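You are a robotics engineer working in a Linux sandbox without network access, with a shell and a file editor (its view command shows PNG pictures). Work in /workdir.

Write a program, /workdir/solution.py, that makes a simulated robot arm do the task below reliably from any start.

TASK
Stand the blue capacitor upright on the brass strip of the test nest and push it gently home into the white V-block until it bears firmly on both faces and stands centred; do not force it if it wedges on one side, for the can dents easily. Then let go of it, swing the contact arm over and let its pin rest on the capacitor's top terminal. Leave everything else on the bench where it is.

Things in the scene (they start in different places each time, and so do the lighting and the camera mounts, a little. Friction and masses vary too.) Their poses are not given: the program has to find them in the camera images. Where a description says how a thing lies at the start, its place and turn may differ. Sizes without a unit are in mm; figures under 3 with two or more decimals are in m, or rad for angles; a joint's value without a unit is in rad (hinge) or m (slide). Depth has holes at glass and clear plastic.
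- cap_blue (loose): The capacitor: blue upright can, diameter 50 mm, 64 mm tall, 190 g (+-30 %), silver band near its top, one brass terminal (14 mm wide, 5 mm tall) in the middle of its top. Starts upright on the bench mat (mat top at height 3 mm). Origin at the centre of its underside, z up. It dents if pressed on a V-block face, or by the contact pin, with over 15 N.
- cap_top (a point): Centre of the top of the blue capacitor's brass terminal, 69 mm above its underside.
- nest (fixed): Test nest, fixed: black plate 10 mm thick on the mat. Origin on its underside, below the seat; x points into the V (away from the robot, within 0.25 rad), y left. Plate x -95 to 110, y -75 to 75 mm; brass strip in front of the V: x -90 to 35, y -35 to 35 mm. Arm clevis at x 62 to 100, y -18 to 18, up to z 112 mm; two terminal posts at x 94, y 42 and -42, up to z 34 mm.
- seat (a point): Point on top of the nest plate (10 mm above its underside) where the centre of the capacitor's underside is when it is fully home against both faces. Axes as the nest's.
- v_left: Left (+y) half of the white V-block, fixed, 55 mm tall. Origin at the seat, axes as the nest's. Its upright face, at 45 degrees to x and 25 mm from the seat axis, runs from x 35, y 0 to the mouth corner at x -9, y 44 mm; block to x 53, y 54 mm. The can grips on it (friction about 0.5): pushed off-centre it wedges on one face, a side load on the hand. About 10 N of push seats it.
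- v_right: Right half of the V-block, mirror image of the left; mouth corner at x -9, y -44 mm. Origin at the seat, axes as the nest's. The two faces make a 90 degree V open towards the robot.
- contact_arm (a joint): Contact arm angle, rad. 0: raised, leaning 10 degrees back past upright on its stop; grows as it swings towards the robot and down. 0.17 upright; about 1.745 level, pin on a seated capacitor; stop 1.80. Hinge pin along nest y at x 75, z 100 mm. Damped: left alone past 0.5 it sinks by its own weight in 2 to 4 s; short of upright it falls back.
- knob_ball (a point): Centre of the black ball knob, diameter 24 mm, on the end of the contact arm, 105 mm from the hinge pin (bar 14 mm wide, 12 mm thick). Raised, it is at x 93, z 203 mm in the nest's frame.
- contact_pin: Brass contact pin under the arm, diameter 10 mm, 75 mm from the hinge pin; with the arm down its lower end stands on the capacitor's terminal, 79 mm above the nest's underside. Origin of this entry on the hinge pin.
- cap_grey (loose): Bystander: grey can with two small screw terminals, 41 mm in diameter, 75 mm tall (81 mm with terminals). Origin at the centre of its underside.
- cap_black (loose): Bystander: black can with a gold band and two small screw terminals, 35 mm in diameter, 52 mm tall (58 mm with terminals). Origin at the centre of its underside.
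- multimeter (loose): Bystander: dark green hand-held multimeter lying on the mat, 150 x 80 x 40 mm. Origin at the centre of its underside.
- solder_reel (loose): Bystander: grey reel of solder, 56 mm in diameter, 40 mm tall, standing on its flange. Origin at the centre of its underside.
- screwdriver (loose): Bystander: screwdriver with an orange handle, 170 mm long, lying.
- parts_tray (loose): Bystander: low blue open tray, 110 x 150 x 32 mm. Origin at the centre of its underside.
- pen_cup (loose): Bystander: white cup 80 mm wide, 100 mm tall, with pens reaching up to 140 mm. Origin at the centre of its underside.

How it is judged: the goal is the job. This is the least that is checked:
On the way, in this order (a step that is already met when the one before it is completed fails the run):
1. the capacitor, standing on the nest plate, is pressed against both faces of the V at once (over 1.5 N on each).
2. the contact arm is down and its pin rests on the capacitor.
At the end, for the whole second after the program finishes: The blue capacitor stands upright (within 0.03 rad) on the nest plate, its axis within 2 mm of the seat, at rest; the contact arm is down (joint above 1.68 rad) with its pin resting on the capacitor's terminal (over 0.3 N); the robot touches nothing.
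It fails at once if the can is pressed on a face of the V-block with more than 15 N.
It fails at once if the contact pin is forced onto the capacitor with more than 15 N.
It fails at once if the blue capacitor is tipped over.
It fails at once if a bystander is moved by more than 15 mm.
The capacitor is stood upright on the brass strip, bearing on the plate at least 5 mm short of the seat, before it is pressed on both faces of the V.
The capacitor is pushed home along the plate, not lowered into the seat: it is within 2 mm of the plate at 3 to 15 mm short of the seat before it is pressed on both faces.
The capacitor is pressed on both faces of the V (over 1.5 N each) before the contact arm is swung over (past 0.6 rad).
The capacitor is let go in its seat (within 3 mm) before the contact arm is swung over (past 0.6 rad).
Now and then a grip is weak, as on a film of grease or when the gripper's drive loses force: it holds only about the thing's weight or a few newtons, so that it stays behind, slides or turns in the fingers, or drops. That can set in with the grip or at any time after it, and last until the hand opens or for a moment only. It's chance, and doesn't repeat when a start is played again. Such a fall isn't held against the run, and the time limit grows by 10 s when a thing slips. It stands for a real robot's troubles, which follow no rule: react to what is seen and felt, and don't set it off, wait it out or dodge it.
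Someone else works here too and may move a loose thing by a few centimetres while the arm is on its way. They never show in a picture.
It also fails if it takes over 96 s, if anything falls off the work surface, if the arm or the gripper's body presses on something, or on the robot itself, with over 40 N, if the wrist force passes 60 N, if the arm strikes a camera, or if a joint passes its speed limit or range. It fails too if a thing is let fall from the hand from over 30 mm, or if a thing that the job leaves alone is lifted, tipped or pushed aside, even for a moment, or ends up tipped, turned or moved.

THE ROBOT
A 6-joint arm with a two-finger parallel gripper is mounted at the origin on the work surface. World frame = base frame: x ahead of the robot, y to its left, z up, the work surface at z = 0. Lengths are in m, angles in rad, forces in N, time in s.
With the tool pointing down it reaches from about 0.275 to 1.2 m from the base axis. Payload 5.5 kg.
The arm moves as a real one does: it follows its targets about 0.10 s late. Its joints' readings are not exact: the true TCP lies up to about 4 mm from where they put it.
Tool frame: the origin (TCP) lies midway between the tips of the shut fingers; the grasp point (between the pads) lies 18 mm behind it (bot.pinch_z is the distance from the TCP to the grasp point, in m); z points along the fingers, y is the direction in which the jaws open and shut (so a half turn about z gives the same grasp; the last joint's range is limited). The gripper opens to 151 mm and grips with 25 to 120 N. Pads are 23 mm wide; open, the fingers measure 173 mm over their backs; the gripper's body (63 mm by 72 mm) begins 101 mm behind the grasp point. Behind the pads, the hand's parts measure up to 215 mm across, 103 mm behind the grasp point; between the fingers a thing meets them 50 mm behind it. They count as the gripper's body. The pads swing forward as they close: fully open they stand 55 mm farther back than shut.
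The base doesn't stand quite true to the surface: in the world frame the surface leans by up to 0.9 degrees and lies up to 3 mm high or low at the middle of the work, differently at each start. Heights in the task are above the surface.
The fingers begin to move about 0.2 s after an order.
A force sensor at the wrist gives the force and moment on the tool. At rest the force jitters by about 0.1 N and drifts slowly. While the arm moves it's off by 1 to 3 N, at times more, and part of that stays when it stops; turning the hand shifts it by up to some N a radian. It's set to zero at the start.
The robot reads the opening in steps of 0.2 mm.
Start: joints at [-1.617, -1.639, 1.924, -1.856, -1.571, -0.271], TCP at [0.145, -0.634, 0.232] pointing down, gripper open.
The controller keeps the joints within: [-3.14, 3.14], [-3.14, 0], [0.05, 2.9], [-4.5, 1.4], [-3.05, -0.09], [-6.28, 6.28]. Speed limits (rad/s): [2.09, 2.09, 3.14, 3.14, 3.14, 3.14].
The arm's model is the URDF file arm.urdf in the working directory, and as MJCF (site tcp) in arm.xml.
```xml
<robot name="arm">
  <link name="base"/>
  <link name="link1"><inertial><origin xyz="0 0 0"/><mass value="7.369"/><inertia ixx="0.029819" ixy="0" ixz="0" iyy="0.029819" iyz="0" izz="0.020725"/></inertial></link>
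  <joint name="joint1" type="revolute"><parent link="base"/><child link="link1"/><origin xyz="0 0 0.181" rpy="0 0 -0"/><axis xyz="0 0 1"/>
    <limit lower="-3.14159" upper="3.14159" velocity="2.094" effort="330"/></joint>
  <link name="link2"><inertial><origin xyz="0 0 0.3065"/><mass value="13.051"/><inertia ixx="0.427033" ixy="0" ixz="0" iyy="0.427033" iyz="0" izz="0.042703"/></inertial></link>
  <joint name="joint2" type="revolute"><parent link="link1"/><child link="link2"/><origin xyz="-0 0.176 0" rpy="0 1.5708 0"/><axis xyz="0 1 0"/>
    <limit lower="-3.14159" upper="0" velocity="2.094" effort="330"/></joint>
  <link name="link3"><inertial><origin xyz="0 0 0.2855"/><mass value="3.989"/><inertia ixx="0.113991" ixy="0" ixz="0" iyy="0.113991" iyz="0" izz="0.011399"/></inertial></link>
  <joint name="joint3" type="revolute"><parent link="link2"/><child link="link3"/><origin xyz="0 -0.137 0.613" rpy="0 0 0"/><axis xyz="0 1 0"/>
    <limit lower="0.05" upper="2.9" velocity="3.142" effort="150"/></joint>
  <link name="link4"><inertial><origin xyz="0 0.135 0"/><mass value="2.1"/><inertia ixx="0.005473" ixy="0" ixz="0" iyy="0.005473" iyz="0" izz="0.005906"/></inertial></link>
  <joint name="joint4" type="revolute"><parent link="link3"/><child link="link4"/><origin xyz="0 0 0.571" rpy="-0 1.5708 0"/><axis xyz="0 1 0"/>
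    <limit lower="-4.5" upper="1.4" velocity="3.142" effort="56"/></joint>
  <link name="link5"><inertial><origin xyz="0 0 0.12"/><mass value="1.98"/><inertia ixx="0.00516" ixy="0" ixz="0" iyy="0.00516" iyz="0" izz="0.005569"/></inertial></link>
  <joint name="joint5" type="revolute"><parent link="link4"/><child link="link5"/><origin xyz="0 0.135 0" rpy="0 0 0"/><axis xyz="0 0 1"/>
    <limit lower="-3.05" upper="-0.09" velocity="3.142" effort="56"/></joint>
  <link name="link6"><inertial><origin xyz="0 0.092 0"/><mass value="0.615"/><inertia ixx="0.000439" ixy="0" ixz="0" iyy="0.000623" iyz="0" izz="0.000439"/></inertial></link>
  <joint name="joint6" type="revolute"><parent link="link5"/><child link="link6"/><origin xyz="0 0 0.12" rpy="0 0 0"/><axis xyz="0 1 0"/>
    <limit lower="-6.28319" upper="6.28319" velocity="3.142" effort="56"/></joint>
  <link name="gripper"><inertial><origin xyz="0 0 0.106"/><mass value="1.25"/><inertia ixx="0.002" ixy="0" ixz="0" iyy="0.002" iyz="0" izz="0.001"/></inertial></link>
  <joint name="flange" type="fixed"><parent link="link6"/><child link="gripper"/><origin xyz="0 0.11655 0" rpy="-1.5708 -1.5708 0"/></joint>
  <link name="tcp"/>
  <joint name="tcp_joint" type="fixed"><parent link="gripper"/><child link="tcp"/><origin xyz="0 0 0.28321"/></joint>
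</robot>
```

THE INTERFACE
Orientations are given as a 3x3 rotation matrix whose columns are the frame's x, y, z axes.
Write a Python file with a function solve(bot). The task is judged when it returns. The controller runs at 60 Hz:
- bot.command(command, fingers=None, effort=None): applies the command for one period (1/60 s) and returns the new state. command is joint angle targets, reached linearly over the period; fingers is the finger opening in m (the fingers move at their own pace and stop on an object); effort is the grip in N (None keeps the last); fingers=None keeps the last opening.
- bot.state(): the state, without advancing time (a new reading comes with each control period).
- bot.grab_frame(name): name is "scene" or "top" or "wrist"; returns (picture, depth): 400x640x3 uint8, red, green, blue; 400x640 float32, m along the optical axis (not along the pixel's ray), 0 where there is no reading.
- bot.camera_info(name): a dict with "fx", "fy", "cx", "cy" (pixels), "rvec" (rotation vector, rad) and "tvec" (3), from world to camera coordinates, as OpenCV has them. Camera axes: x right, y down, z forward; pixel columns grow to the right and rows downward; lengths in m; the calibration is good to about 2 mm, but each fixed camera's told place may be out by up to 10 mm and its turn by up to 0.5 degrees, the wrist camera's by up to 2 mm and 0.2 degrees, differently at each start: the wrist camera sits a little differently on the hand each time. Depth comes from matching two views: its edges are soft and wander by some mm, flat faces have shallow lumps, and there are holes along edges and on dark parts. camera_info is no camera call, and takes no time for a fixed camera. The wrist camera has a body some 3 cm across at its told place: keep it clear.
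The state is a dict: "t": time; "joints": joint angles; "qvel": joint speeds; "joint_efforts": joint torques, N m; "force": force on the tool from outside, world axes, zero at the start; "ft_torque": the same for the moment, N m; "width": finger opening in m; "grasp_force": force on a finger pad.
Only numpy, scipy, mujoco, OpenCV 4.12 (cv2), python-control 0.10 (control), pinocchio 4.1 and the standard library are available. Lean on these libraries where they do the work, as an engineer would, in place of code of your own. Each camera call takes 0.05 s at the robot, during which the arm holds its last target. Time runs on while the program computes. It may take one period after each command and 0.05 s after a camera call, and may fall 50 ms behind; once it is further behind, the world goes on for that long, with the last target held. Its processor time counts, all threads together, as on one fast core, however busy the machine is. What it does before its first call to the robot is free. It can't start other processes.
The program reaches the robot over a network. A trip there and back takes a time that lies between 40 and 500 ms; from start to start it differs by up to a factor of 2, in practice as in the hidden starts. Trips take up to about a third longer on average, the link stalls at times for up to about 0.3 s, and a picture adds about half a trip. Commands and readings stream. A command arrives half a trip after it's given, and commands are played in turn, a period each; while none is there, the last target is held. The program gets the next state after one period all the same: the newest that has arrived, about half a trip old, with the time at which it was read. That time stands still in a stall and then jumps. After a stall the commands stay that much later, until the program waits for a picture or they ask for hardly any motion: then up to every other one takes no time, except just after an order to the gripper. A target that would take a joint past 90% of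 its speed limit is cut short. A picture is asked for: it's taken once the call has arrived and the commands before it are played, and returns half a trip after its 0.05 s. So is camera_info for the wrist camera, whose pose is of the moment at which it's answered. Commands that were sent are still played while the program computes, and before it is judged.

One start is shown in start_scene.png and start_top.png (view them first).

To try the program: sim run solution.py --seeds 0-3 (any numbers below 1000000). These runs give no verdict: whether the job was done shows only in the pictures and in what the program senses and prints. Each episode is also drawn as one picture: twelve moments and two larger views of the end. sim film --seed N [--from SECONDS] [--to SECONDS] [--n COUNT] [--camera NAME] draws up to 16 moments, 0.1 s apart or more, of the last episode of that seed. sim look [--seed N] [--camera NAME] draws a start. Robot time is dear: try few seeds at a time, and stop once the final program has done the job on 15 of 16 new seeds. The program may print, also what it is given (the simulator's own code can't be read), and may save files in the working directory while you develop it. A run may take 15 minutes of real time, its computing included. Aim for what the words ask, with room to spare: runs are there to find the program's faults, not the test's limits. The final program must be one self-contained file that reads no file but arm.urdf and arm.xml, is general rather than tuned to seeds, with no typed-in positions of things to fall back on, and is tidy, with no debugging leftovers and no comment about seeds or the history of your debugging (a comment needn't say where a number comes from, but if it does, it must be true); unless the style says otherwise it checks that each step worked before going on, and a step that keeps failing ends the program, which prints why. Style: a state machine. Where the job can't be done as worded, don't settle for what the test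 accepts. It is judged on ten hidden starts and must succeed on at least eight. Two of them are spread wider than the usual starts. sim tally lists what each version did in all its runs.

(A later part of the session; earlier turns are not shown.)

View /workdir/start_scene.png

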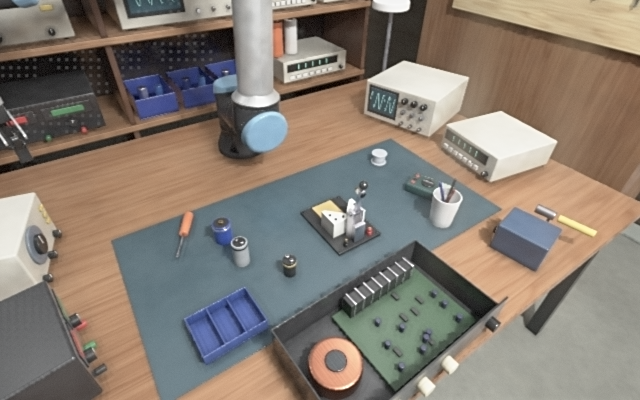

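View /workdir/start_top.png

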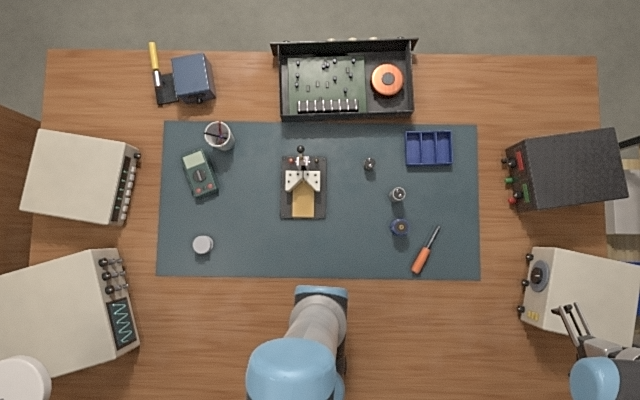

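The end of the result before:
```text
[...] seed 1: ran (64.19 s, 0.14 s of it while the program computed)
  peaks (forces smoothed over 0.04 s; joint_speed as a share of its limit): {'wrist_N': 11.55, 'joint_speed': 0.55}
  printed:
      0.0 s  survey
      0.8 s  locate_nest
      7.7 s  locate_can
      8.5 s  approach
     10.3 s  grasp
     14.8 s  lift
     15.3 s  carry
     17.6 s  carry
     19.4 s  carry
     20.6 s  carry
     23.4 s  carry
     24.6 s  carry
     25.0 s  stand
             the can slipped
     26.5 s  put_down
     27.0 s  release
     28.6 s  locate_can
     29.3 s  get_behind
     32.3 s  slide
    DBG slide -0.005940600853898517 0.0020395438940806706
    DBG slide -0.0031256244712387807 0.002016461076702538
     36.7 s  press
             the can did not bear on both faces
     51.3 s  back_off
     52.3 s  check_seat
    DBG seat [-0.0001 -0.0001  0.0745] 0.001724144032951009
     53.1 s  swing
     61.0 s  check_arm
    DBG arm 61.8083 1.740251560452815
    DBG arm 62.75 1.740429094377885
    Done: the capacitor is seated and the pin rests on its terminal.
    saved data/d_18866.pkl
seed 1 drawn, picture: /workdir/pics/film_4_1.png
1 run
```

View /workdir/pics/film_4_1.png

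```bash
cd /workdir; cat > an.py <<'E'
import pickle,sys; from solution import *; import base
np.set_printoptions(precision=2,suppress=True,linewidth=200)
def load(k):
    o=pickle.load(open(f'data/d_{k}.pkl','rb')); V=[]
    for f,i in zip(o['frames'],o['infos']):
        V.append((f[2]['t'],lambda f=f,i=i:View(*f[1],i[1],Frame(*base.fk(f[2]['joints'])) if f[0]=='wrist' else None),f[1][0]))
    return o,V
def nest_of(V): return find_nest(V[1][1](),spot_nest(V[0][1]()))
if __name__=='__main__':
    o,V=load(sys.argv[1]); n=nest_of(V)
    if sys.argv[2]=='log':
        t0,t1,st=map(float,sys.argv[3:6]); mk={}
        for m,k in o['marks']: mk.setdefault(k,[]).append(m)
        for k,(q,f,s) in enumerate(o['log']):
            if t0<=s['t']<=t1:
                if k in mk: print(mk[k])
                if k%st==0: print('%.2f'%s['t'],n.local(base.fk(q)[0])*1e3,n.local(base.fk(s['joints'])[0])*1e3,s['force']@n.rot,s['ft_torque']@n.rot,'%.1f %.1f'%(s['width']*1e3,s['grasp_force']))
    else:
        ims=[]
        for t,mv,im in V[1:]:
            v=mv(); c=find_can(v); r=refine_nest(v,n)
            print('%.1f'%t,'can',c and (n.local(c.top)*1e3,'hand',v.hand.local(c.top)*1e3,c.axis@v.hand.rot*100,round(v.mat.height(c.top)*1e3,1)),'nest',r and (n.local(r.origin)*1e3,round(r.yaw-n.yaw,4)))
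            im=im[...,::-1].copy()
            if c: cv2.circle(im,tuple(v.project(c.top+.005*c.axis).round().astype(int).tolist()),1,(0,0,255),-1)
            cv2.putText(im,'%.1f'%t,(5,25),0,.8,(0,255,255),2); ims.append(im[:300,100:580])
        ims+=[ims[0]*0]*(-len(ims)%4); cv2.imwrite('m.png',np.vstack([np.hstack(ims[i:i+4]) for i in range(0,len(ims),4)]))
E
python an.py 18866 pics; python an.py 18866 log 12 28 10;  python an.py 18866 log 32 60 12
```

View /workdir/m.png

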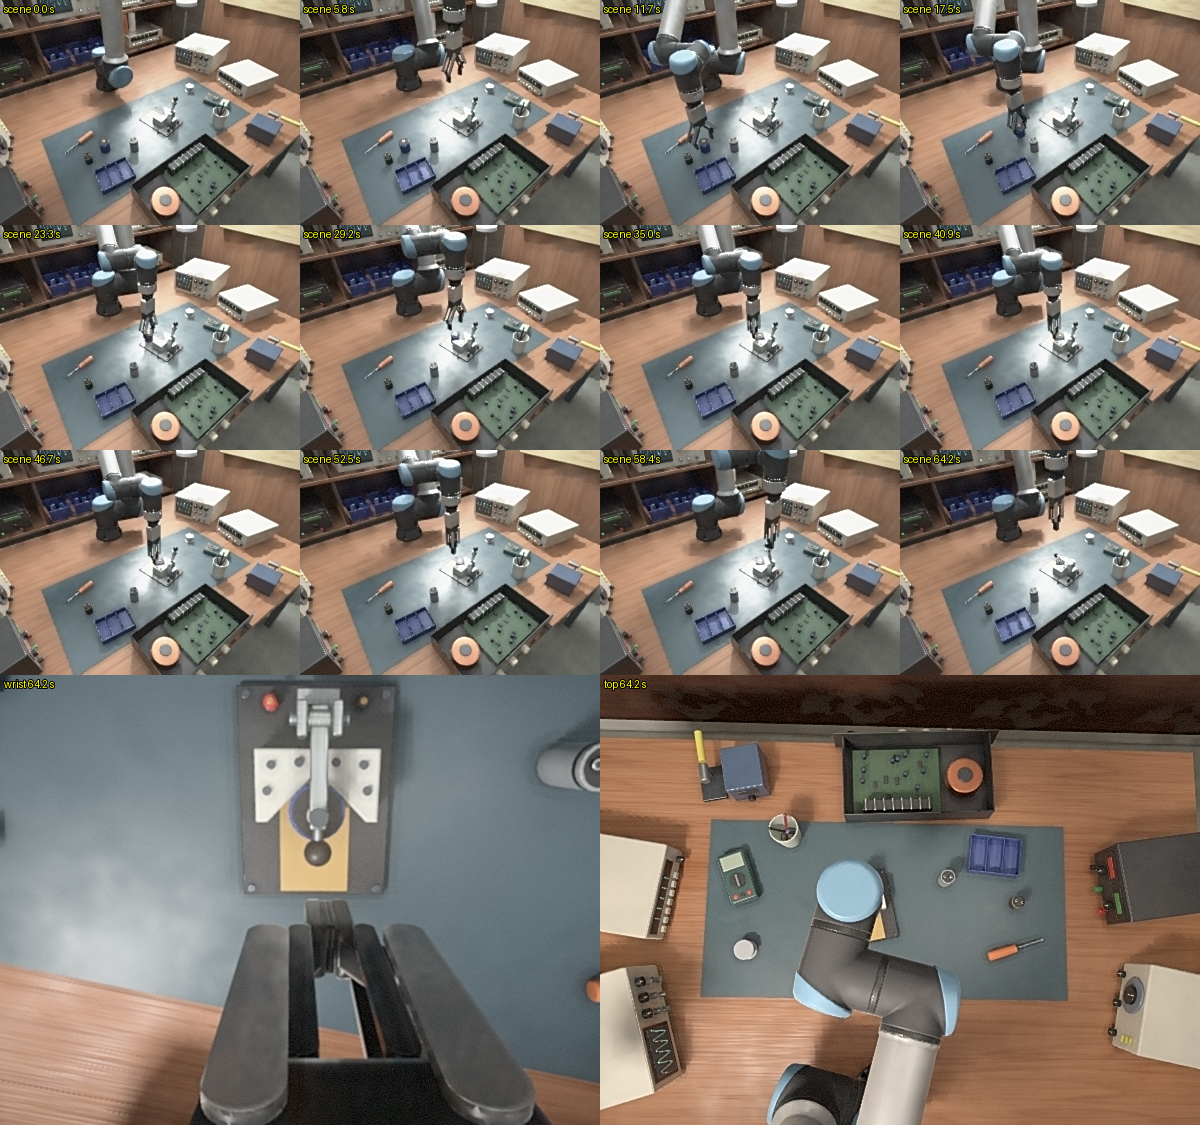

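```text
4.6 can None nest (array([ 0.01, -0.01, -0.  ]), 0.0003)
8.4 can (array([ -67.52, -337.15,   64.91]), 'hand', array([  0.91,   3.35, 135.08]), array([  -0.51,   -0.02, -100.  ]), np.float64(64.5)) nest None
10.2 can (array([ -68.13, -336.8 ,   64.81]), 'hand', array([-0.62, -0.36, 28.1 ]), array([  -0.15,    0.09, -100.  ]), np.float64(64.5)) nest None
12.5 can (array([ -68.6 , -336.59,   64.8 ]), 'hand', array([ -0.48,  -0.21, -39.99]), array([  -0.07,    0.04, -100.  ]), np.float64(64.5)) nest None
14.6 can (array([ -68.37, -335.31,   64.72]), 'hand', array([ -0.55,  -1.9 , -39.46]), array([  -0.03,   -0.01, -100.  ]), np.float64(64.5)) nest None
15.9 can (array([ -68.55, -335.23,   85.98]), 'hand', array([ -0.56,  -1.84, -39.45]), array([   0.06,   -0.08, -100.  ]), np.float64(85.7)) nest None
17.9 can (array([ -71.81, -231.51,   85.62]), 'hand', array([ -0.62,  -1.85, -39.44]), array([  -0.05,   -0.06, -100.  ]), np.float64(85.5)) nest None
19.7 can (array([ -72.66, -141.16,   85.52]), 'hand', array([ -0.71,  -1.83, -39.46]), array([   0.1 ,    0.14, -100.  ]), np.float64(85.4)) nest None
20.9 can (array([ -71.29, -112.94,   85.52]), 'hand', array([ -0.69,  -1.87, -39.42]), array([  -0.04,    0.03, -100.  ]), np.float64(85.5)) nest None
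23.6 can (array([-66.79, -19.65,  85.71]), 'hand', array([ -0.55,  -1.91, -39.47]), array([  -0.14,   -0.09, -100.  ]), np.float64(85.7)) nest (array([-0.43, -0.38,  0.03]), -0.0005)
24.8 can (array([-62.22,   0.04,  85.84]), 'hand', array([ -0.57,  -1.84, -39.45]), array([  -0.03,   -0.1 , -100.  ]), np.float64(85.8)) nest (array([-0.45, -0.22,  0.02]), 0.0001)
26.4 can (array([-17.17,  17.94,  72.77]), 'hand', array([ 18.48, -19.74, -30.44]), array([ 53.14, -30.22, -79.14]), np.float64(72.8)) nest (array([-0.46,  0.03, -0.04]), 0.0004)
26.8 can (array([-17.25,  17.91,  72.6 ]), 'hand', array([ 18.41, -19.71, -30.27]), array([ 54.07, -32.61, -77.55]), np.float64(72.6)) nest (array([-0.49,  0.03, -0.04]), 0.0002)
29.1 can (array([-37.19,   0.3 ,  74.39]), 'hand', array([-1.75, -2.18, 43.15]), array([  -0.24,    0.36, -100.  ]), np.float64(74.5)) nest (array([-0.02,  0.04, -0.09]), -0.0013)
30.7 can (array([-37.06,  -0.1 ,  74.71]), 'hand', array([44.55,  0.47, 32.26]), array([  4.99,   0.23, -99.88]), np.float64(74.5)) nest (array([-0.26, -0.46,  0.2 ]), 0.0009)
35.2 can (array([-6.52,  2.03, 74.51]), 'hand', array([ 38.08,  -2.13, -38.68]), array([  4.42,  -0.03, -99.9 ]), np.float64(74.5)) nest (array([-0.57,  0.01,  0.04]), 0.0002)
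36.4 can (array([-3.65,  2.04, 74.49]), 'hand', array([ 38.05,  -2.14, -38.66]), array([  4.32,  -0.04, -99.91]), np.float64(74.5)) nest (array([-0.54,  0.05,  0.01]), 0.0004)
52.9 can (array([-0.18, -0.2 , 74.56]), 'hand', array([44.71, -2.36, 32.5 ]), array([  4.68,   0.09, -99.89]), np.float64(74.5)) nest (array([-0.09, -0.1 ,  0.03]), 0.0019)
61.6 can None nest (array([ 0.89, -0.03,  0.02]), -0.001)
62.6 can None nest (array([ 0.88, -0.02,  0.06]), -0.0007)
12.08 [ -68.21 -336.97   24.81] [ -68.28 -336.88   25.21] [ 0.48  0.32 -0.43] [ 0.02 -0.04  0.01] 78.0 0.0
12.63 [ -68.21 -336.97   24.81] [ -68.19 -336.98   24.82] [0.27 0.54 0.43] [ 0.02 -0.05  0.01] 78.0 0.0
12.82 [ -68.21 -336.97   24.81] [ -68.21 -336.98   24.81] [0.47 0.54 0.27] [ 0.02 -0.05  0.01] 78.0 0.0
12.98 [ -68.21 -336.97   24.81] [ -68.21 -336.98   24.82] [ 0.46  0.47 -0.13] [ 0.01 -0.05  0.01] 72.9 0.0
13.15 [ -68.21 -336.97   24.81] [ -68.03 -337.22   25.11] [ 3.63 -3.76  4.27] [-1.23 -0.94  0.01] 48.3 52.2
13.29 [ -68.21 -336.97   24.81] [ -67.9  -337.41   25.24] [0.54 0.43 5.52] [ 0.06 -0.19  0.  ] 48.3 52.6
13.45 [ -68.21 -336.97   24.81] [ -67.89 -337.41   25.27] [0.72 0.11 5.37] [ 0.06 -0.19  0.  ] 48.3 52.6
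13.65 [ -68.21 -336.97   24.81] [ -67.88 -337.39   25.26] [0.83 0.41 5.48] [ 0.06 -0.19  0.  ] 48.3 52.6
13.82 [ -68.21 -336.97   24.81] [ -67.89 -337.4    25.25] [0.7  0.48 5.37] [ 0.06 -0.19  0.01] 48.3 52.6
13.98 [ -68.21 -336.97   24.81] [ -67.89 -337.42   25.26] [0.73 0.4  5.63] [ 0.07 -0.19  0.01] 48.3 52.6
14.14 [ -68.21 -336.97   24.81] [ -67.9  -337.39   25.24] [0.43 0.38 5.44] [ 0.05 -0.19  0.01] 48.3 52.6
14.29 [ -68.21 -336.97   24.81] [ -67.89 -337.4    25.25] [0.94 0.65 5.53] [ 0.07 -0.2   0.02] 48.3 52.6
[' 14.8 s  lift']
14.90 [ -68.16 -337.05   28.82] [ -67.89 -337.41   25.27] [0.7  0.56 5.39] [ 0.06 -0.19  0.01] 48.3 52.6
15.07 [ -68.06 -337.25   38.26] [ -68.34 -336.76   26.06] [ 0.38  0.69 -3.08] [ 0.05 -0.03  0.01] 48.3 52.0
15.24 [ -67.97 -337.41   45.88] [ -68.3  -336.88   33.53] [ 0.53  0.81 -3.  ] [ 0.03 -0.04  0.02] 48.3 52.0
[' 15.3 s  carry']
15.41 [ -67.96 -337.43   46.77] [ -68.1  -337.2    42.43] [ 0.55  0.54 -2.04] [ 0.02 -0.04  0.01] 48.3 52.0
15.53 [ -67.96 -337.43   46.77] [ -67.97 -337.36   46.16] [ 0.31  0.68 -2.13] [ 0.01 -0.05  0.01] 48.3 52.0
16.18 [ -68.06 -333.86   46.75] [ -68.08 -337.24   46.57] [ 0.08  0.46 -2.67] [ 0.03 -0.04  0.01] 48.3 52.0
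16.34 [ -68.44 -321.19   46.71] [ -68.07 -336.33   46.58] [ 0.15 -0.08 -2.6 ] [-0.09 -0.04  0.  ] 48.3 52.0
16.50 [ -69.   -302.51   46.64] [ -68.3  -329.36   46.55] [ 0.13 -0.15 -2.58] [-0.09 -0.05  0.02] 48.3 52.0
16.68 [ -69.63 -281.15   46.56] [ -68.78 -313.14   46.49] [ 0.01  0.05 -2.26] [-0.05 -0.05 -0.  ] 48.3 52.0
16.84 [ -70.25 -260.47   46.48] [ -69.39 -292.95   46.41] [ 0.91  0.57 -2.94] [-0.01 -0.05  0.01] 48.3 52.0
17.02 [ -70.74 -243.79   46.42] [ -70.06 -270.56   46.32] [ 0.54  0.59 -2.29] [ 0.04 -0.04  0.01] 48.3 52.0
17.17 [ -71.02 -234.46   46.39] [ -70.58 -253.27   46.27] [ 0.62  1.27 -2.34] [ 0.08 -0.04  0.02] 48.3 52.0
17.33 [ -71.05 -233.53   46.38] [ -70.99 -239.19   46.21] [-0.01  0.97 -3.28] [ 0.13 -0.03  0.02] 48.3 52.0
17.50 [ -71.05 -233.53   46.38] [ -71.21 -233.61   46.17] [ 0.49  0.95 -2.55] [ 0.07 -0.04  0.01] 48.3 52.0
[' 17.6 s  carry']
18.12 [ -71.06 -231.91   46.38] [ -71.19 -233.36   46.19] [ 0.52  0.48 -2.36] [ 0.   -0.04  0.01] 48.3 52.0
18.28 [ -71.15 -220.6    46.36] [ -71.19 -233.28   46.2 ] [ 0.43  0.24 -2.06] [-0.07 -0.04  0.02] 48.3 52.0
18.46 [ -71.3  -202.13   46.34] [ -71.22 -227.55   46.21] [ 0.02 -0.44 -2.25] [-0.14 -0.04  0.01] 48.3 52.0
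18.62 [ -71.48 -180.84   46.31] [ -71.36 -214.09   46.16] [ 0.58  0.21 -2.4 ] [-0.1  -0.04  0.01] 48.3 52.0
18.78 [ -71.64 -161.08   46.28] [ -71.47 -194.73   46.15] [-0.5   1.23 -1.97] [-0.01 -0.04  0.01] 48.3 52.0
18.95 [ -71.76 -147.16   46.26] [ -71.66 -173.63   46.13] [ 0.73  0.65 -2.8 ] [ 0.05 -0.05  0.  ] 48.3 52.0
19.11 [ -71.79 -143.16   46.26] [ -71.83 -156.29   46.08] [ 0.04  0.96 -2.83] [ 0.12 -0.04  0.01] 48.3 52.0
19.29 [ -71.79 -143.16   46.26] [ -71.95 -144.5    46.05] [ 0.78  1.44 -2.95] [ 0.19 -0.02  0.  ] 48.3 52.0
[' 19.4 s  carry']
19.88 [ -71.77 -142.65   46.26] [ -71.96 -142.99   46.05] [ 0.72  0.5  -2.52] [ 0.01 -0.04  0.01] 48.3 52.0
20.06 [ -71.16 -129.89   46.26] [ -71.95 -142.97   46.08] [ 0.26  0.25 -2.44] [-0.07 -0.04  0.01] 48.3 52.0
20.23 [ -70.51 -116.05   46.27] [ -71.61 -137.14   46.12] [ 0.47  0.18 -1.99] [-0.18 -0.04  0.01] 48.3 52.0
20.39 [ -70.46 -114.93   46.27] [ -70.97 -122.03   46.06] [ 0.6   0.94 -2.08] [ 0.14 -0.06  0.02] 48.3 52.0
20.57 [ -70.46 -114.93   46.27] [ -70.67 -114.94   46.06] [ 0.39  0.55 -2.27] [ 0.08 -0.06  0.01] 48.3 52.0
[' 20.6 s  carry']
21.19 [ -70.43 -114.27   46.27] [ -70.62 -114.79   46.1 ] [ 0.43  0.34 -1.97] [ 0.02 -0.04  0.01] 48.3 52.0
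21.38 [ -70.25 -110.47   46.28] [ -70.61 -114.62   46.1 ] [ 0.16 -0.2  -2.18] [-0.04 -0.04  0.01] 48.3 52.0
21.53 [ -69.94 -103.86   46.29] [ -70.5  -112.33   46.1 ] [ 0.08  0.43 -2.02] [-0.03 -0.05  0.02] 48.3 52.0
21.70 [-69.52 -95.08  46.31] [ -70.25 -106.96   46.1 ] [ 0.14  0.25 -2.1 ] [-0.03 -0.04  0.01] 48.3 52.0
21.86 [-69.03 -84.74  46.32] [-69.89 -99.57  46.13] [ 0.08  0.58 -1.82] [-0.01 -0.04  0.01] 48.3 52.0
22.02 [-68.5  -73.49  46.34] [-69.44 -89.95  46.13] [ 0.27  0.42 -2.45] [-0.   -0.04  0.01] 48.3 52.0
22.19 [-67.96 -61.95  46.36] [-68.96 -79.61  46.16] [ 0.4   0.62 -2.57] [-0.02 -0.04  0.01] 48.3 52.0
22.38 [-67.43 -50.76  46.38] [-68.37 -67.1   46.18] [ 0.07  0.15 -2.2 ] [ 0.02 -0.05  0.01] 48.3 52.0
22.53 [-66.95 -40.56  46.4 ] [-67.87 -56.27  46.19] [ 0.23  0.81 -2.33] [ 0.03 -0.04  0.02] 48.3 52.0
22.69 [-66.54 -31.96  46.42] [-67.4  -46.03  46.21] [ 0.69  0.06 -1.96] [ 0.04 -0.05  0.01] 48.3 52.0
22.87 [-66.24 -25.6   46.43] [-66.93 -36.04  46.22] [ 0.69  0.69 -2.28] [ 0.05 -0.05  0.01] 48.3 52.0
23.03 [-66.08 -22.12  46.43] [-66.57 -28.5   46.24] [ 0.25  1.01 -2.49] [ 0.07 -0.05  0.03] 48.3 52.0
23.18 [-66.05 -21.66  46.44] [-66.36 -24.06  46.25] [ 0.66  0.74 -2.43] [ 0.07 -0.05  0.02] 48.3 52.0
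23.36 [-66.05 -21.66  46.44] [-66.26 -21.65  46.26] [ 0.36  0.89 -2.26] [ 0.04 -0.04  0.  ] 48.3 52.0
[' 23.4 s  carry']
23.93 [-65.08 -17.48  46.46] [-66.24 -21.55  46.26] [ 0.36  0.48 -2.5 ] [ 0.01 -0.05  0.01] 48.3 52.0
24.10 [-62.65  -7.02  46.54] [-65.87 -19.97  46.26] [-0.35 -0.48 -2.28] [-0.13 -0.01  0.01] 48.3 52.0
24.27 [-61.46  -1.89  46.58] [-63.81 -11.2   46.35] [ 0.45  0.36 -2.01] [ 0.01 -0.05  0.01] 48.3 52.0
24.43 [-61.46  -1.89  46.58] [-61.96  -2.98  46.37] [ 0.3   1.31 -2.51] [ 0.18 -0.08  0.  ] 48.3 52.0
[' 24.6 s  carry']
[' 25.0 s  stand']
24.99 [-61.43  -1.89  46.57] [-61.66  -1.78  46.4 ] [ 0.4   0.8  -2.65] [ 0.03 -0.04  0.01] 48.3 52.0
25.14 [-57.99  -1.89  46.04] [-61.66  -1.79  46.4 ] [ 0.46  0.51 -2.4 ] [ 0.03 -0.03  0.01] 48.3 52.0
25.32 [-50.88  -1.89  44.93] [-59.99  -1.77  46.12] [ 0.35  0.51 -2.19] [0.02 0.02 0.01] 48.3 52.0
25.49 [-42.93  -1.89  43.69] [-54.64  -1.78  45.29] [-0.02  0.51 -2.71] [0.02 0.03 0.01] 48.3 52.0
25.64 [-36.96  -1.89  42.76] [-48.59  -1.78  44.35] [ 0.19  0.38 -2.41] [ 0.02 -0.01  0.01] 48.3 52.0
25.82 [-35.46  -1.89  42.53] [-40.51  -1.81  43.13] [ 0.53  0.71 -2.15] [ 0.02 -0.08  0.01] 48.3 52.0
25.99 [-35.46  -1.89  42.53] [-36.2   -1.82  42.45] [ 0.75  0.37 -2.28] [ 0.02 -0.13  0.01] 48.3 52.0
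['         the can slipped', ' 26.5 s  put_down']
[' 27.0 s  release']
27.03 [-35.46  -1.89  42.53] [-35.66  -1.81  42.35] [ 0.32  0.46 -2.44] [ 0.02 -0.04  0.01] 48.3 52.0
27.21 [-35.46  -1.89  42.53] [-35.65  -1.78  42.35] [ 0.22  0.19 -2.68] [ 0.02 -0.04  0.01] 48.3 52.0
27.38 [-35.46  -1.89  42.53] [-35.69  -1.78  42.33] [ 0.09  0.35 -2.17] [ 0.02 -0.01 -0.  ] 49.8 5.8
27.52 [-35.46  -1.89  42.53] [-35.47  -1.89  42.52] [0.03 0.38 0.1 ] [ 0.03 -0.04 -0.  ] 73.4 0.0
27.71 [-35.46  -1.89  42.53] [-35.45  -1.9   42.54] [ 0.43  0.34 -0.2 ] [ 0.02 -0.04  0.01] 78.0 0.0
27.87 [-35.46  -1.89  50.33] [-35.47  -1.89  42.54] [ 0.14  0.49 -0.23] [ 0.03 -0.05  0.01] 78.0 0.0
32.06 [-82.56  -0.17  34.2 ] [-82.69  -0.07  41.11] [ 0.33  0.5  -0.29] [0.01 0.1  0.01] -0.0 0.0
32.27 [-82.56  -0.17  34.2 ] [-82.7   -0.08  34.47] [ 0.09  0.5  -0.  ] [0.02 0.11 0.  ] 0.0 0.0
[' 32.3 s  slide']
32.48 [-82.21  -0.17  34.2 ] [-82.57  -0.17  34.19] [0.34 0.51 0.37] [0.02 0.09 0.01] 0.0 0.0
32.68 [-80.47  -0.17  34.2 ] [-82.32  -0.15  34.2 ] [0.13 0.6  0.21] [0.01 0.1  0.01] -0.0 0.0
32.88 [-77.54  -0.16  34.2 ] [-80.99  -0.17  34.21] [0.16 0.74 0.42] [0.01 0.11 0.02] 0.0 0.0
33.08 [-73.69  -0.16  34.2 ] [-78.38  -0.15  34.17] [-0.18  0.51  0.19] [0.02 0.1  0.  ] 0.0 0.0
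33.27 [-69.19  -0.15  34.2 ] [-74.89  -0.16  34.21] [0.19 0.51 0.17] [ 0.02  0.11 -0.  ] 0.0 0.0
33.48 [-64.32  -0.15  34.2 ] [-70.8   -0.14  34.18] [-0.44  0.5  -0.09] [0.01 0.3  0.01] 0.0 0.3
33.67 [-59.36  -0.14  34.2 ] [-66.26  -0.13  34.17] [-0.2   0.76 -0.08] [0.01 0.29 0.  ] 0.0 0.2
33.88 [-54.59  -0.13  34.2 ] [-60.89  -0.13  34.17] [-0.72  0.4  -0.06] [-0.    0.29  0.01] 0.0 0.2
34.09 [-50.27  -0.13  34.2 ] [-55.85  -0.12  34.16] [-0.34  0.45  0.03] [0.01 0.28 0.01] 0.0 0.2
34.28 [-46.69  -0.13  34.2 ] [-51.55  -0.12  34.22] [-0.45  0.52  0.1 ] [0.01 0.27 0.02] 0.0 0.2
34.48 [-44.13  -0.12  34.2 ] [-47.75  -0.12  34.16] [-0.21  0.37  0.26] [0.01 0.27 0.02] 0.0 0.2
34.67 [-42.85  -0.12  34.2 ] [-44.96  -0.11  34.17] [-0.45  0.5   0.34] [0.03 0.27 0.01] 0.0 0.2
34.88 [-42.76  -0.12  34.2 ] [-43.2   -0.1   34.15] [-0.18  0.56  0.15] [0.02 0.27 0.02] 0.0 0.2
['DBG slide -0.005940600853898517 0.0020395438940806706']
35.49 [-42.43  -0.12  34.2 ] [-42.85  -0.09  34.13] [-0.23  0.53  0.09] [0.04 0.27 0.01] -0.0 0.2
35.71 [-40.99  -0.12  34.2 ] [-42.69  -0.09  34.16] [-0.42  0.39  0.41] [0.01 0.31 0.01] 0.0 0.2
35.92 [-39.89  -0.12  34.2 ] [-41.46  -0.12  34.15] [-0.4   0.6   0.31] [0.01 0.28 0.01] 0.0 0.2
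36.12 [-39.86  -0.12  34.2 ] [-40.15  -0.11  34.17] [-0.52  0.72  0.21] [0.02 0.26 0.01] 0.0 0.2
['DBG slide -0.0031256244712387807 0.002016461076702538']
[' 36.7 s  press']
36.72 [-40.26  -0.12  34.2 ] [-39.94  -0.1   34.15] [-0.59  0.62 -0.09] [0.04 0.27 0.01] -0.0 0.2
36.93 [-40.26  -0.12  34.2 ] [-40.2   -0.13  34.18] [-0.    0.75  0.23] [0.02 0.1  0.01] -0.0 0.0
37.12 [-40.26  -0.12  34.2 ] [-40.26  -0.11  34.2 ] [-0.07  0.62  0.26] [0.02 0.09 0.01] 0.0 0.0
37.33 [-40.15  -0.11  34.2 ] [-40.26  -0.12  34.21] [0.1 0.4 0.4] [0.02 0.1  0.01] 0.0 0.0
37.52 [-40.    -0.11  34.19] [-40.17  -0.1   34.21] [0.13 0.7  0.21] [0.02 0.1  0.01] 0.0 0.0
37.73 [-39.84  -0.11  34.18] [-40.05  -0.11  34.18] [-0.11  0.59  0.22] [0.03 0.13 0.01] 0.0 0.0
37.90 [-39.69  -0.11  34.17] [-39.93  -0.08  34.15] [-0.46  0.72  0.29] [0.04 0.28 0.01] -0.0 0.2
38.12 [-39.55  -0.1   34.17] [-39.77  -0.11  34.16] [-0.48  0.45  0.67] [0.02 0.32 0.01] 0.0 0.3
38.29 [-39.4   -0.1   34.16] [-39.64  -0.11  34.15] [-0.02  0.55  0.37] [0.02 0.28 0.01] 0.0 0.2
38.52 [-39.25  -0.1   34.15] [-39.47  -0.08  34.15] [-0.2   0.45  0.56] [0.02 0.28 0.01] 0.0 0.2
38.72 [-39.1   -0.1   34.14] [-39.33  -0.1   34.13] [-0.05  0.71  0.67] [0.02 0.28 0.01] 0.0 0.2
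38.92 [-38.95  -0.09  34.14] [-39.18  -0.11  34.12] [-0.28  0.61  0.4 ] [0.02 0.3  0.01] 0.0 0.3
38.92 [-38.9   -0.09  34.13] [-39.18  -0.11  34.12] [-0.28  0.61  0.4 ] [0.02 0.3  0.01] 0.0 0.3
39.32 [-38.8   -0.09  34.13] [-39.04  -0.1   34.12] [-0.96  0.43  1.09] [0.01 0.57 0.02] 0.0 0.6
39.52 [-38.67  -0.09  34.12] [-38.97  -0.1   34.08] [-1.66  0.02  1.67] [-0.11  0.84  0.  ] 0.0 1.0
39.72 [-38.55  -0.11  34.12] [-38.88  -0.15  34.06] [-2.49 -0.07  2.39] [-0.23  1.18  0.  ] 0.0 1.4
39.85 [-38.45  -0.15  34.11] [-38.8   -0.18  34.07] [-2.87 -0.17  2.48] [-0.3   1.34 -0.01] 0.0 1.7
40.12 [-38.42  -0.19  34.11] [-38.74  -0.23  34.04] [-3.58 -0.3   2.77] [-0.38  1.55 -0.01] 0.0 1.9
40.31 [-38.39  -0.25  34.11] [-38.67  -0.29  34.05] [-3.73 -0.35  3.22] [-0.4   1.6  -0.02] 0.0 2.0
40.52 [-38.36  -0.3   34.11] [-38.64  -0.37  34.05] [-3.7  -0.43  3.12] [-0.43  1.65 -0.02] 0.0 2.1
40.72 [-38.34  -0.36  34.11] [-38.63  -0.41  34.04] [-3.88 -0.22  3.55] [-0.38  1.74 -0.02] 0.0 2.2
40.92 [-38.28  -0.41  34.1 ] [-38.59  -0.44  34.05] [-3.79 -0.27  3.55] [-0.42  1.63 -0.01] 0.0 2.0
41.12 [-38.2   -0.46  34.1 ] [-38.55  -0.49  34.02] [-3.58 -0.43  3.38] [-0.42  1.64 -0.01] 0.0 2.1
41.31 [-38.2   -0.52  34.1 ] [-38.47  -0.56  34.04] [-3.83 -0.58  3.38] [-0.47  1.71 -0.02] 0.0 2.2
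41.46 [-38.19  -0.58  34.1 ] [-38.44  -0.6   34.04] [-3.85 -0.5   3.75] [-0.43  1.66 -0.02] 0.0 2.1
41.73 [-38.13  -0.62  34.09] [-38.42  -0.68  34.04] [-3.53 -0.21  3.37] [-0.38  1.56 -0.01] 0.0 2.0
41.92 [-38.04  -0.66  34.09] [-38.39  -0.71  34.04] [-3.79 -0.44  3.44] [-0.4   1.57 -0.01] 0.0 2.0
42.12 [-37.96  -0.71  34.09] [-38.3   -0.77  34.04] [-4.07 -0.38  3.67] [-0.44  1.67 -0.02] 0.0 2.1
42.33 [-37.94  -0.77  34.08] [-38.23  -0.83  34.04] [-4.15 -0.43  3.52] [-0.48  1.76 -0.02] 0.0 2.3
42.52 [-37.93  -0.83  34.08] [-38.19  -0.87  34.03] [-3.97 -0.34  3.67] [-0.45  1.72 -0.02] 0.0 2.2
42.72 [-37.87  -0.88  34.08] [-38.18  -0.92  34.04] [-3.74 -0.21  3.62] [-0.41  1.62 -0.02] 0.0 2.1
42.92 [-37.84  -0.94  34.08] [-38.13  -0.97  34.02] [-4.1  -0.61  3.53] [-0.41  1.64 -0.02] 0.0 2.1
43.12 [-37.77  -0.99  34.08] [-38.08  -1.04  34.03] [-4.08 -0.48  3.36] [-0.41  1.62 -0.02] 0.0 2.1
43.33 [-37.68  -1.03  34.07] [-38.04  -1.09  34.01] [-4.12 -0.46  3.33] [-0.42  1.66 -0.02] 0.0 2.1
43.52 [-37.64  -1.09  34.07] [-37.95  -1.17  34.02] [-4.13 -0.52  3.64] [-0.47  1.75 -0.01] 0.0 2.2
43.73 [-37.63  -1.15  34.07] [-37.87  -1.22  34.03] [-4.22 -0.66  3.38] [-0.48  1.75 -0.02] 0.0 2.2
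43.92 [-37.59  -1.21  34.07] [-37.87  -1.25  34.02] [-3.79 -0.55  3.51] [-0.44  1.67 -0.01] 0.0 2.1
44.12 [-37.54  -1.26  34.06] [-37.82  -1.31  34.02] [-3.81 -0.35  3.4 ] [-0.41  1.63 -0.01] 0.0 2.1
44.31 [-37.5   -1.31  34.06] [-37.77  -1.37  34.03] [-3.86 -0.42  3.39] [-0.41  1.64 -0.02] 0.0 2.1
44.52 [-37.49  -1.37  34.06] [-37.73  -1.43  34.02] [-3.98 -0.29  3.47] [-0.41  1.63 -0.01] 0.0 2.1
44.73 [-37.43  -1.42  34.06] [-37.7   -1.47  34.04] [-3.58 -0.41  3.14] [-0.37  1.56 -0.01] 0.0 2.0
44.92 [-37.39  -1.48  34.06] [-37.65  -1.54  34.03] [-3.75 -0.43  3.11] [-0.38  1.56 -0.01] 0.0 2.0
45.12 [-37.38  -1.53  34.06] [-37.61  -1.59  34.02] [-3.66 -0.26  3.35] [-0.36  1.56 -0.02] 0.0 2.0
45.32 [-37.33  -1.58  34.05] [-37.58  -1.62  34.01] [-3.65 -0.35  3.12] [-0.35  1.52 -0.01] 0.0 1.9
45.52 [-37.23  -1.63  34.05] [-37.55  -1.66  34.02] [-3.51 -0.38  2.86] [-0.35  1.5  -0.01] 0.0 1.9
45.73 [-37.23  -1.69  34.05] [-37.46  -1.73  34.02] [-3.98 -0.52  3.17] [-0.4   1.61 -0.01] 0.0 2.1
45.92 [-37.22  -1.75  34.05] [-37.45  -1.79  34.01] [-3.54 -0.59  3.18] [-0.37  1.55 -0.01] 0.0 2.0
46.12 [-37.2   -1.81  34.05] [-37.42  -1.83  34.01] [-3.6  -0.39  3.1 ] [-0.26  1.53 -0.01] 0.0 1.9
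46.33 [-37.12  -1.86  34.04] [-37.4   -1.89  34.01] [-3.23 -0.26  3.21] [-0.3   1.4  -0.01] 0.0 1.7
46.52 [-37.06  -1.9   34.04] [-37.34  -1.95  34.02] [-3.86 -0.34  3.27] [-0.33  1.47 -0.01] 0.0 1.9
46.73 [-37.05  -1.96  34.04] [-37.26  -2.01  34.01] [-3.72 -0.72  3.29] [-0.35  1.54 -0.01] 0.0 1.9
46.92 [-37.03  -2.02  34.04] [-37.25  -2.04  33.99] [-3.65 -0.29  3.28] [-0.32  1.47 -0.01] 0.0 1.9
47.12 [-36.99  -2.07  34.04] [-37.19  -2.12  34.02] [-3.49 -0.38  3.01] [-0.28  1.39 -0.01] 0.0 1.7
47.33 [-36.94  -2.12  34.03] [-37.17  -2.15  34.02] [-3.46 -0.36  3.06] [-0.29  1.38 -0.01] 0.0 1.7
47.52 [-36.93  -2.18  34.03] [-37.12  -2.22  34.03] [-3.36 -0.3   2.95] [-0.3   1.41 -0.01] 0.0 1.8
47.73 [-36.91  -2.23  34.03] [-37.1   -2.26  34.01] [-3.33 -0.41  3.09] [-0.27  1.35 -0.01] 0.0 1.7
47.92 [-36.87  -2.28  34.03] [-37.07  -2.31  34.02] [-3.11 -0.25  3.05] [-0.24  1.3  -0.01] 0.0 1.6
48.12 [-36.82  -2.33  34.03] [-37.04  -2.35  34.01] [-3.16 -0.25  3.08] [-0.24  1.3  -0.  ] 0.0 1.6
48.33 [-36.78  -2.37  34.03] [-36.99  -2.41  34.01] [-2.89 -0.38  3.11] [-0.26  1.33 -0.  ] 0.0 1.7
48.52 [-36.72  -2.42  34.02] [-36.95  -2.46  34.01] [-2.77 -0.51  3.12] [-0.27  1.33 -0.  ] 0.0 1.7
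48.73 [-36.7   -2.47  34.02] [-36.88  -2.5   34.01] [-3.05 -0.15  3.08] [-0.28  1.37 -0.01] 0.0 1.7
48.92 [-36.63  -2.51  34.02] [-36.88  -2.55  33.99] [-3.06 -0.46  3.25] [-0.27  1.35 -0.  ] 0.0 1.7
49.12 [-36.6   -2.57  34.02] [-36.81  -2.63  34.01] [-3.27 -0.35  3.41] [-0.29  1.39 -0.01] 0.0 1.8
49.33 [-36.55  -2.61  34.01] [-36.79  -2.63  33.99] [-3.34 -0.11  3.64] [-0.2   1.49  0.  ] 0.0 1.9
49.52 [-36.45  -2.65  34.01] [-36.8   -2.63  33.93] [-2.87 -0.23  2.34] [-0.16  1.28  0.  ] 0.0 1.6
49.72 [-36.35  -2.68  34.  ] [-36.76  -2.64  33.9 ] [-3.7   0.21  3.31] [-0.06  1.61  0.  ] 0.0 2.1
49.92 [-36.27  -2.7   34.  ] [-36.71  -2.67  33.87] [-4.78  0.35  3.94] [0.07 1.96 0.01] 0.0 2.5
50.12 [-36.19  -2.7   34.  ] [-36.67  -2.66  33.86] [-5.42  0.7   4.68] [0.14 2.22 0.02] 0.0 2.9
50.33 [-36.13  -2.69  33.99] [-36.64  -2.65  33.82] [-6.36  0.79  5.47] [0.21 2.5  0.03] 0.0 3.2
50.52 [-36.09  -2.67  33.99] [-36.6   -2.65  33.83] [-6.91  0.72  6.21] [0.2  2.71 0.03] 0.0 3.5
50.72 [-36.05  -2.66  33.99] [-36.58  -2.64  33.81] [-7.42  0.89  6.6 ] [0.18 2.92 0.02] 0.0 3.8
50.91 [-36.02  -2.65  33.99] [-36.56  -2.65  33.81] [-7.73  0.67  7.14] [0.16 3.08 0.03] 0.0 4.0
51.12 [-35.99  -2.64  33.99] [-36.55  -2.65  33.81] [-8.11  0.54  7.25] [0.14 3.23 0.03] 0.0 4.2
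['         the can did not bear on both faces', ' 51.3 s  back_off']
51.32 [-38.06  -2.64  33.99] [-36.53  -2.63  33.8 ] [-8.36  0.49  7.99] [0.11 3.33 0.03] 0.0 4.4
51.52 [-44.48  -2.64  33.99] [-37.62  -2.63  33.97] [0.24 0.21 0.24] [0.03 0.11 0.  ] 0.0 0.0
51.73 [-46.01  -2.64  39.75] [-42.31  -2.65  33.99] [0.57 0.95 0.23] [0.02 0.11 0.02] 0.0 0.0
51.92 [-46.14  -2.62  66.84] [-46.14  -2.51  35.7 ] [ 0.21  0.41 -0.83] [0.01 0.13 0.01] 0.0 0.0
52.12 [-46.27  -2.59  95.85] [-46.28  -2.54  56.38] [-0.03  0.13 -0.75] [0.02 0.1  0.01] 0.0 0.0
[' 52.3 s  check_seat']
52.33 [-46.31  -2.59 105.02] [-46.07  -2.68  88.03] [0.24 0.62 0.65] [0.02 0.1  0.01] 0.0 0.0
52.52 [-46.31  -2.59 105.02] [-45.92  -2.78 104.33] [0.4  0.47 1.33] [0.02 0.09 0.01] 0.0 0.0
['DBG seat [-0.0001 -0.0001  0.0745] 0.001724144032951009', ' 53.1 s  swing']
53.13 [-46.32  -2.59 107.13] [-46.31  -2.58 105.01] [0.36 0.6  0.13] [0.02 0.1  0.01] 0.0 0.0
53.33 [-46.44  -2.57 133.9 ] [-46.51  -2.49 106.14] [-0.09  0.41 -0.67] [0.02 0.11 0.02] 0.0 0.0
53.53 [-46.65  -2.53 178.52] [-46.6   -2.47 127.22] [ 0.57  1.1  -1.26] [0.02 0.12 0.01] 0.0 0.0
53.72 [-46.86  -2.5  224.51] [-46.49  -2.59 162.14] [ 1.25  0.89 -0.73] [0.02 0.1  0.01] 0.0 0.0
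53.92 [-47.    -2.47 255.4 ] [-46.62  -2.58 209.51] [0.09 0.68 0.71] [0.03 0.13 0.01] 0.0 0.0
54.14 [-42.46  -2.4  260.04] [-46.93  -2.47 240.98] [-0.03 -0.02  0.51] [0.02 0.1  0.02] 0.0 0.0
54.33 [-11.62  -1.94 260.03] [-46.59  -2.58 259.11] [-0.21  0.53  1.31] [0.02 0.19 0.01] 0.0 0.0
54.52 [ 35.59  -1.25 260.03] [-33.15  -2.28 260.21] [-0.95  0.45  0.03] [0.02 0.31 0.02] -0.0 0.0
54.71 [ 84.05  -0.53 260.02] [  1.14  -1.85 260.28] [-0.94 -0.02 -0.24] [0.02 0.16 0.01] 0.0 0.0
54.93 [118.67  -0.02 260.02] [ 55.98  -1.05 260.26] [ 0.22 -0.44 -0.22] [ 0.03 -0.02  0.01] 0.0 0.0
55.14 [126.6    0.1  258.06] [101.7   -0.36 260.07] [1.29 0.92 0.08] [ 0.02 -0.2   0.02] 0.0 0.0
55.34 [126.68   0.08 239.87] [124.74   0.   259.93] [1.89 0.51 0.64] [ 0.02 -0.3   0.01] 0.0 0.0
55.53 [126.72   0.08 231.09] [126.86   0.02 251.47] [0.56 0.22 0.68] [ 0.02 -0.06  0.01] 0.0 0.0
55.72 [126.72   0.08 224.59] [126.58   0.14 234.91] [ 0.2   0.52 -1.35] [ 0.02 -0.06  0.01] 0.0 0.0
55.93 [126.72   0.08 213.42] [126.75   0.05 228.6 ] [0.21 1.03 0.25] [ 0.02 -0.05  0.01] 0.0 0.0
56.10 [126.72   0.08 202.45] [126.78   0.04 221.18] [0.34 0.52 0.38] [ 0.02 -0.05  0.01] 0.0 0.0
56.34 [126.72   0.09 196.56] [126.71   0.07 207.27] [-0.11  0.47  0.13] [ 0.02 -0.05  0.01] 0.0 0.0
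56.53 [126.72   0.09 196.42] [126.63   0.11 198.72] [ 0.32  0.25 -0.66] [ 0.02 -0.05  0.01] 0.0 0.0
56.73 [126.01   0.09 196.42] [126.67   0.1  196.39] [ 0.58  0.49 -0.08] [ 0.02 -0.05  0.02] 0.0 0.0
56.92 [117.56   0.07 196.42] [126.46  -0.01 196.42] [1.13 0.64 0.4 ] [ 0.01 -0.2   0.  ] -0.0 0.0
57.12 [108.8    0.05 197.51] [119.37   0.07 196.4 ] [0.45 0.27 0.3 ] [ 0.03 -0.06  0.01] 0.0 0.0
57.32 [ 99.93   0.03 198.01] [111.18   0.03 197.36] [1.45 0.76 0.36] [-0.04 -0.3   0.03] 0.0 0.3
57.52 [ 91.06   0.02 197.77] [101.97  -0.02 198.06] [0.88 0.86 0.56] [-0.05 -0.24  0.02] 0.0 0.3
57.71 [ 82.24  -0.   196.77] [ 94.27   0.02 197.99] [1.23 0.73 0.58] [-0.02 -0.15  0.02] 0.0 0.1
57.92 [ 73.54  -0.02 195.03] [ 86.04  -0.02 197.33] [0.64 1.09 0.37] [-0.01 -0.15  0.01] 0.0 0.1
58.13 [ 65.01  -0.03 192.56] [ 76.54  -0.03 195.74] [0.34 0.37 0.53] [-0.   -0.13  0.01] 0.0 0.1
58.33 [ 56.72  -0.05 189.39] [ 67.93  -0.04 193.5 ] [0.89 1.12 0.15] [ 0.   -0.09  0.02] 0.0 0.1
58.53 [ 48.73  -0.06 185.52] [ 59.55  -0.06 190.56] [0.61 0.83 0.24] [ 0.02 -0.06  0.02] 0.0 0.0
58.73 [ 41.1   -0.08 180.99] [ 51.45  -0.07 186.92] [0.89 0.16 0.49] [ 0.02 -0.05  0.01] 0.0 0.0
58.93 [ 33.87  -0.09 175.84] [ 43.67  -0.08 182.6 ] [ 0.53  0.87 -0.09] [ 0.02 -0.04  0.02] -0.0 0.0
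59.13 [ 27.11  -0.1  170.09] [ 36.3   -0.08 177.66] [0.56 0.62 0.42] [ 0.02 -0.06  0.01] 0.0 0.0
59.30 [ 28.48  -0.1  173.33] [ 30.52  -0.09 173.08] [0.4  0.57 0.02] [ 0.02 -0.04  0.  ] 0.0 0.0
59.51 [ 34.97  -0.09 183.05] [ 26.14  -0.12 169.19] [ 0.17  0.51 -0.17] [0.02 0.06 0.01] 0.0 0.0
59.73 [ 34.89  -0.08 198.97] [ 30.92  -0.05 177.03] [0.2  0.79 0.54] [ 0.02 -0.07  0.01] 0.0 0.0
59.93 [ 34.74  -0.05 231.3 ] [ 34.77  -0.05 185.18] [ 0.49  0.27 -1.02] [ 0.02 -0.06  0.01] 0.0 0.0
```

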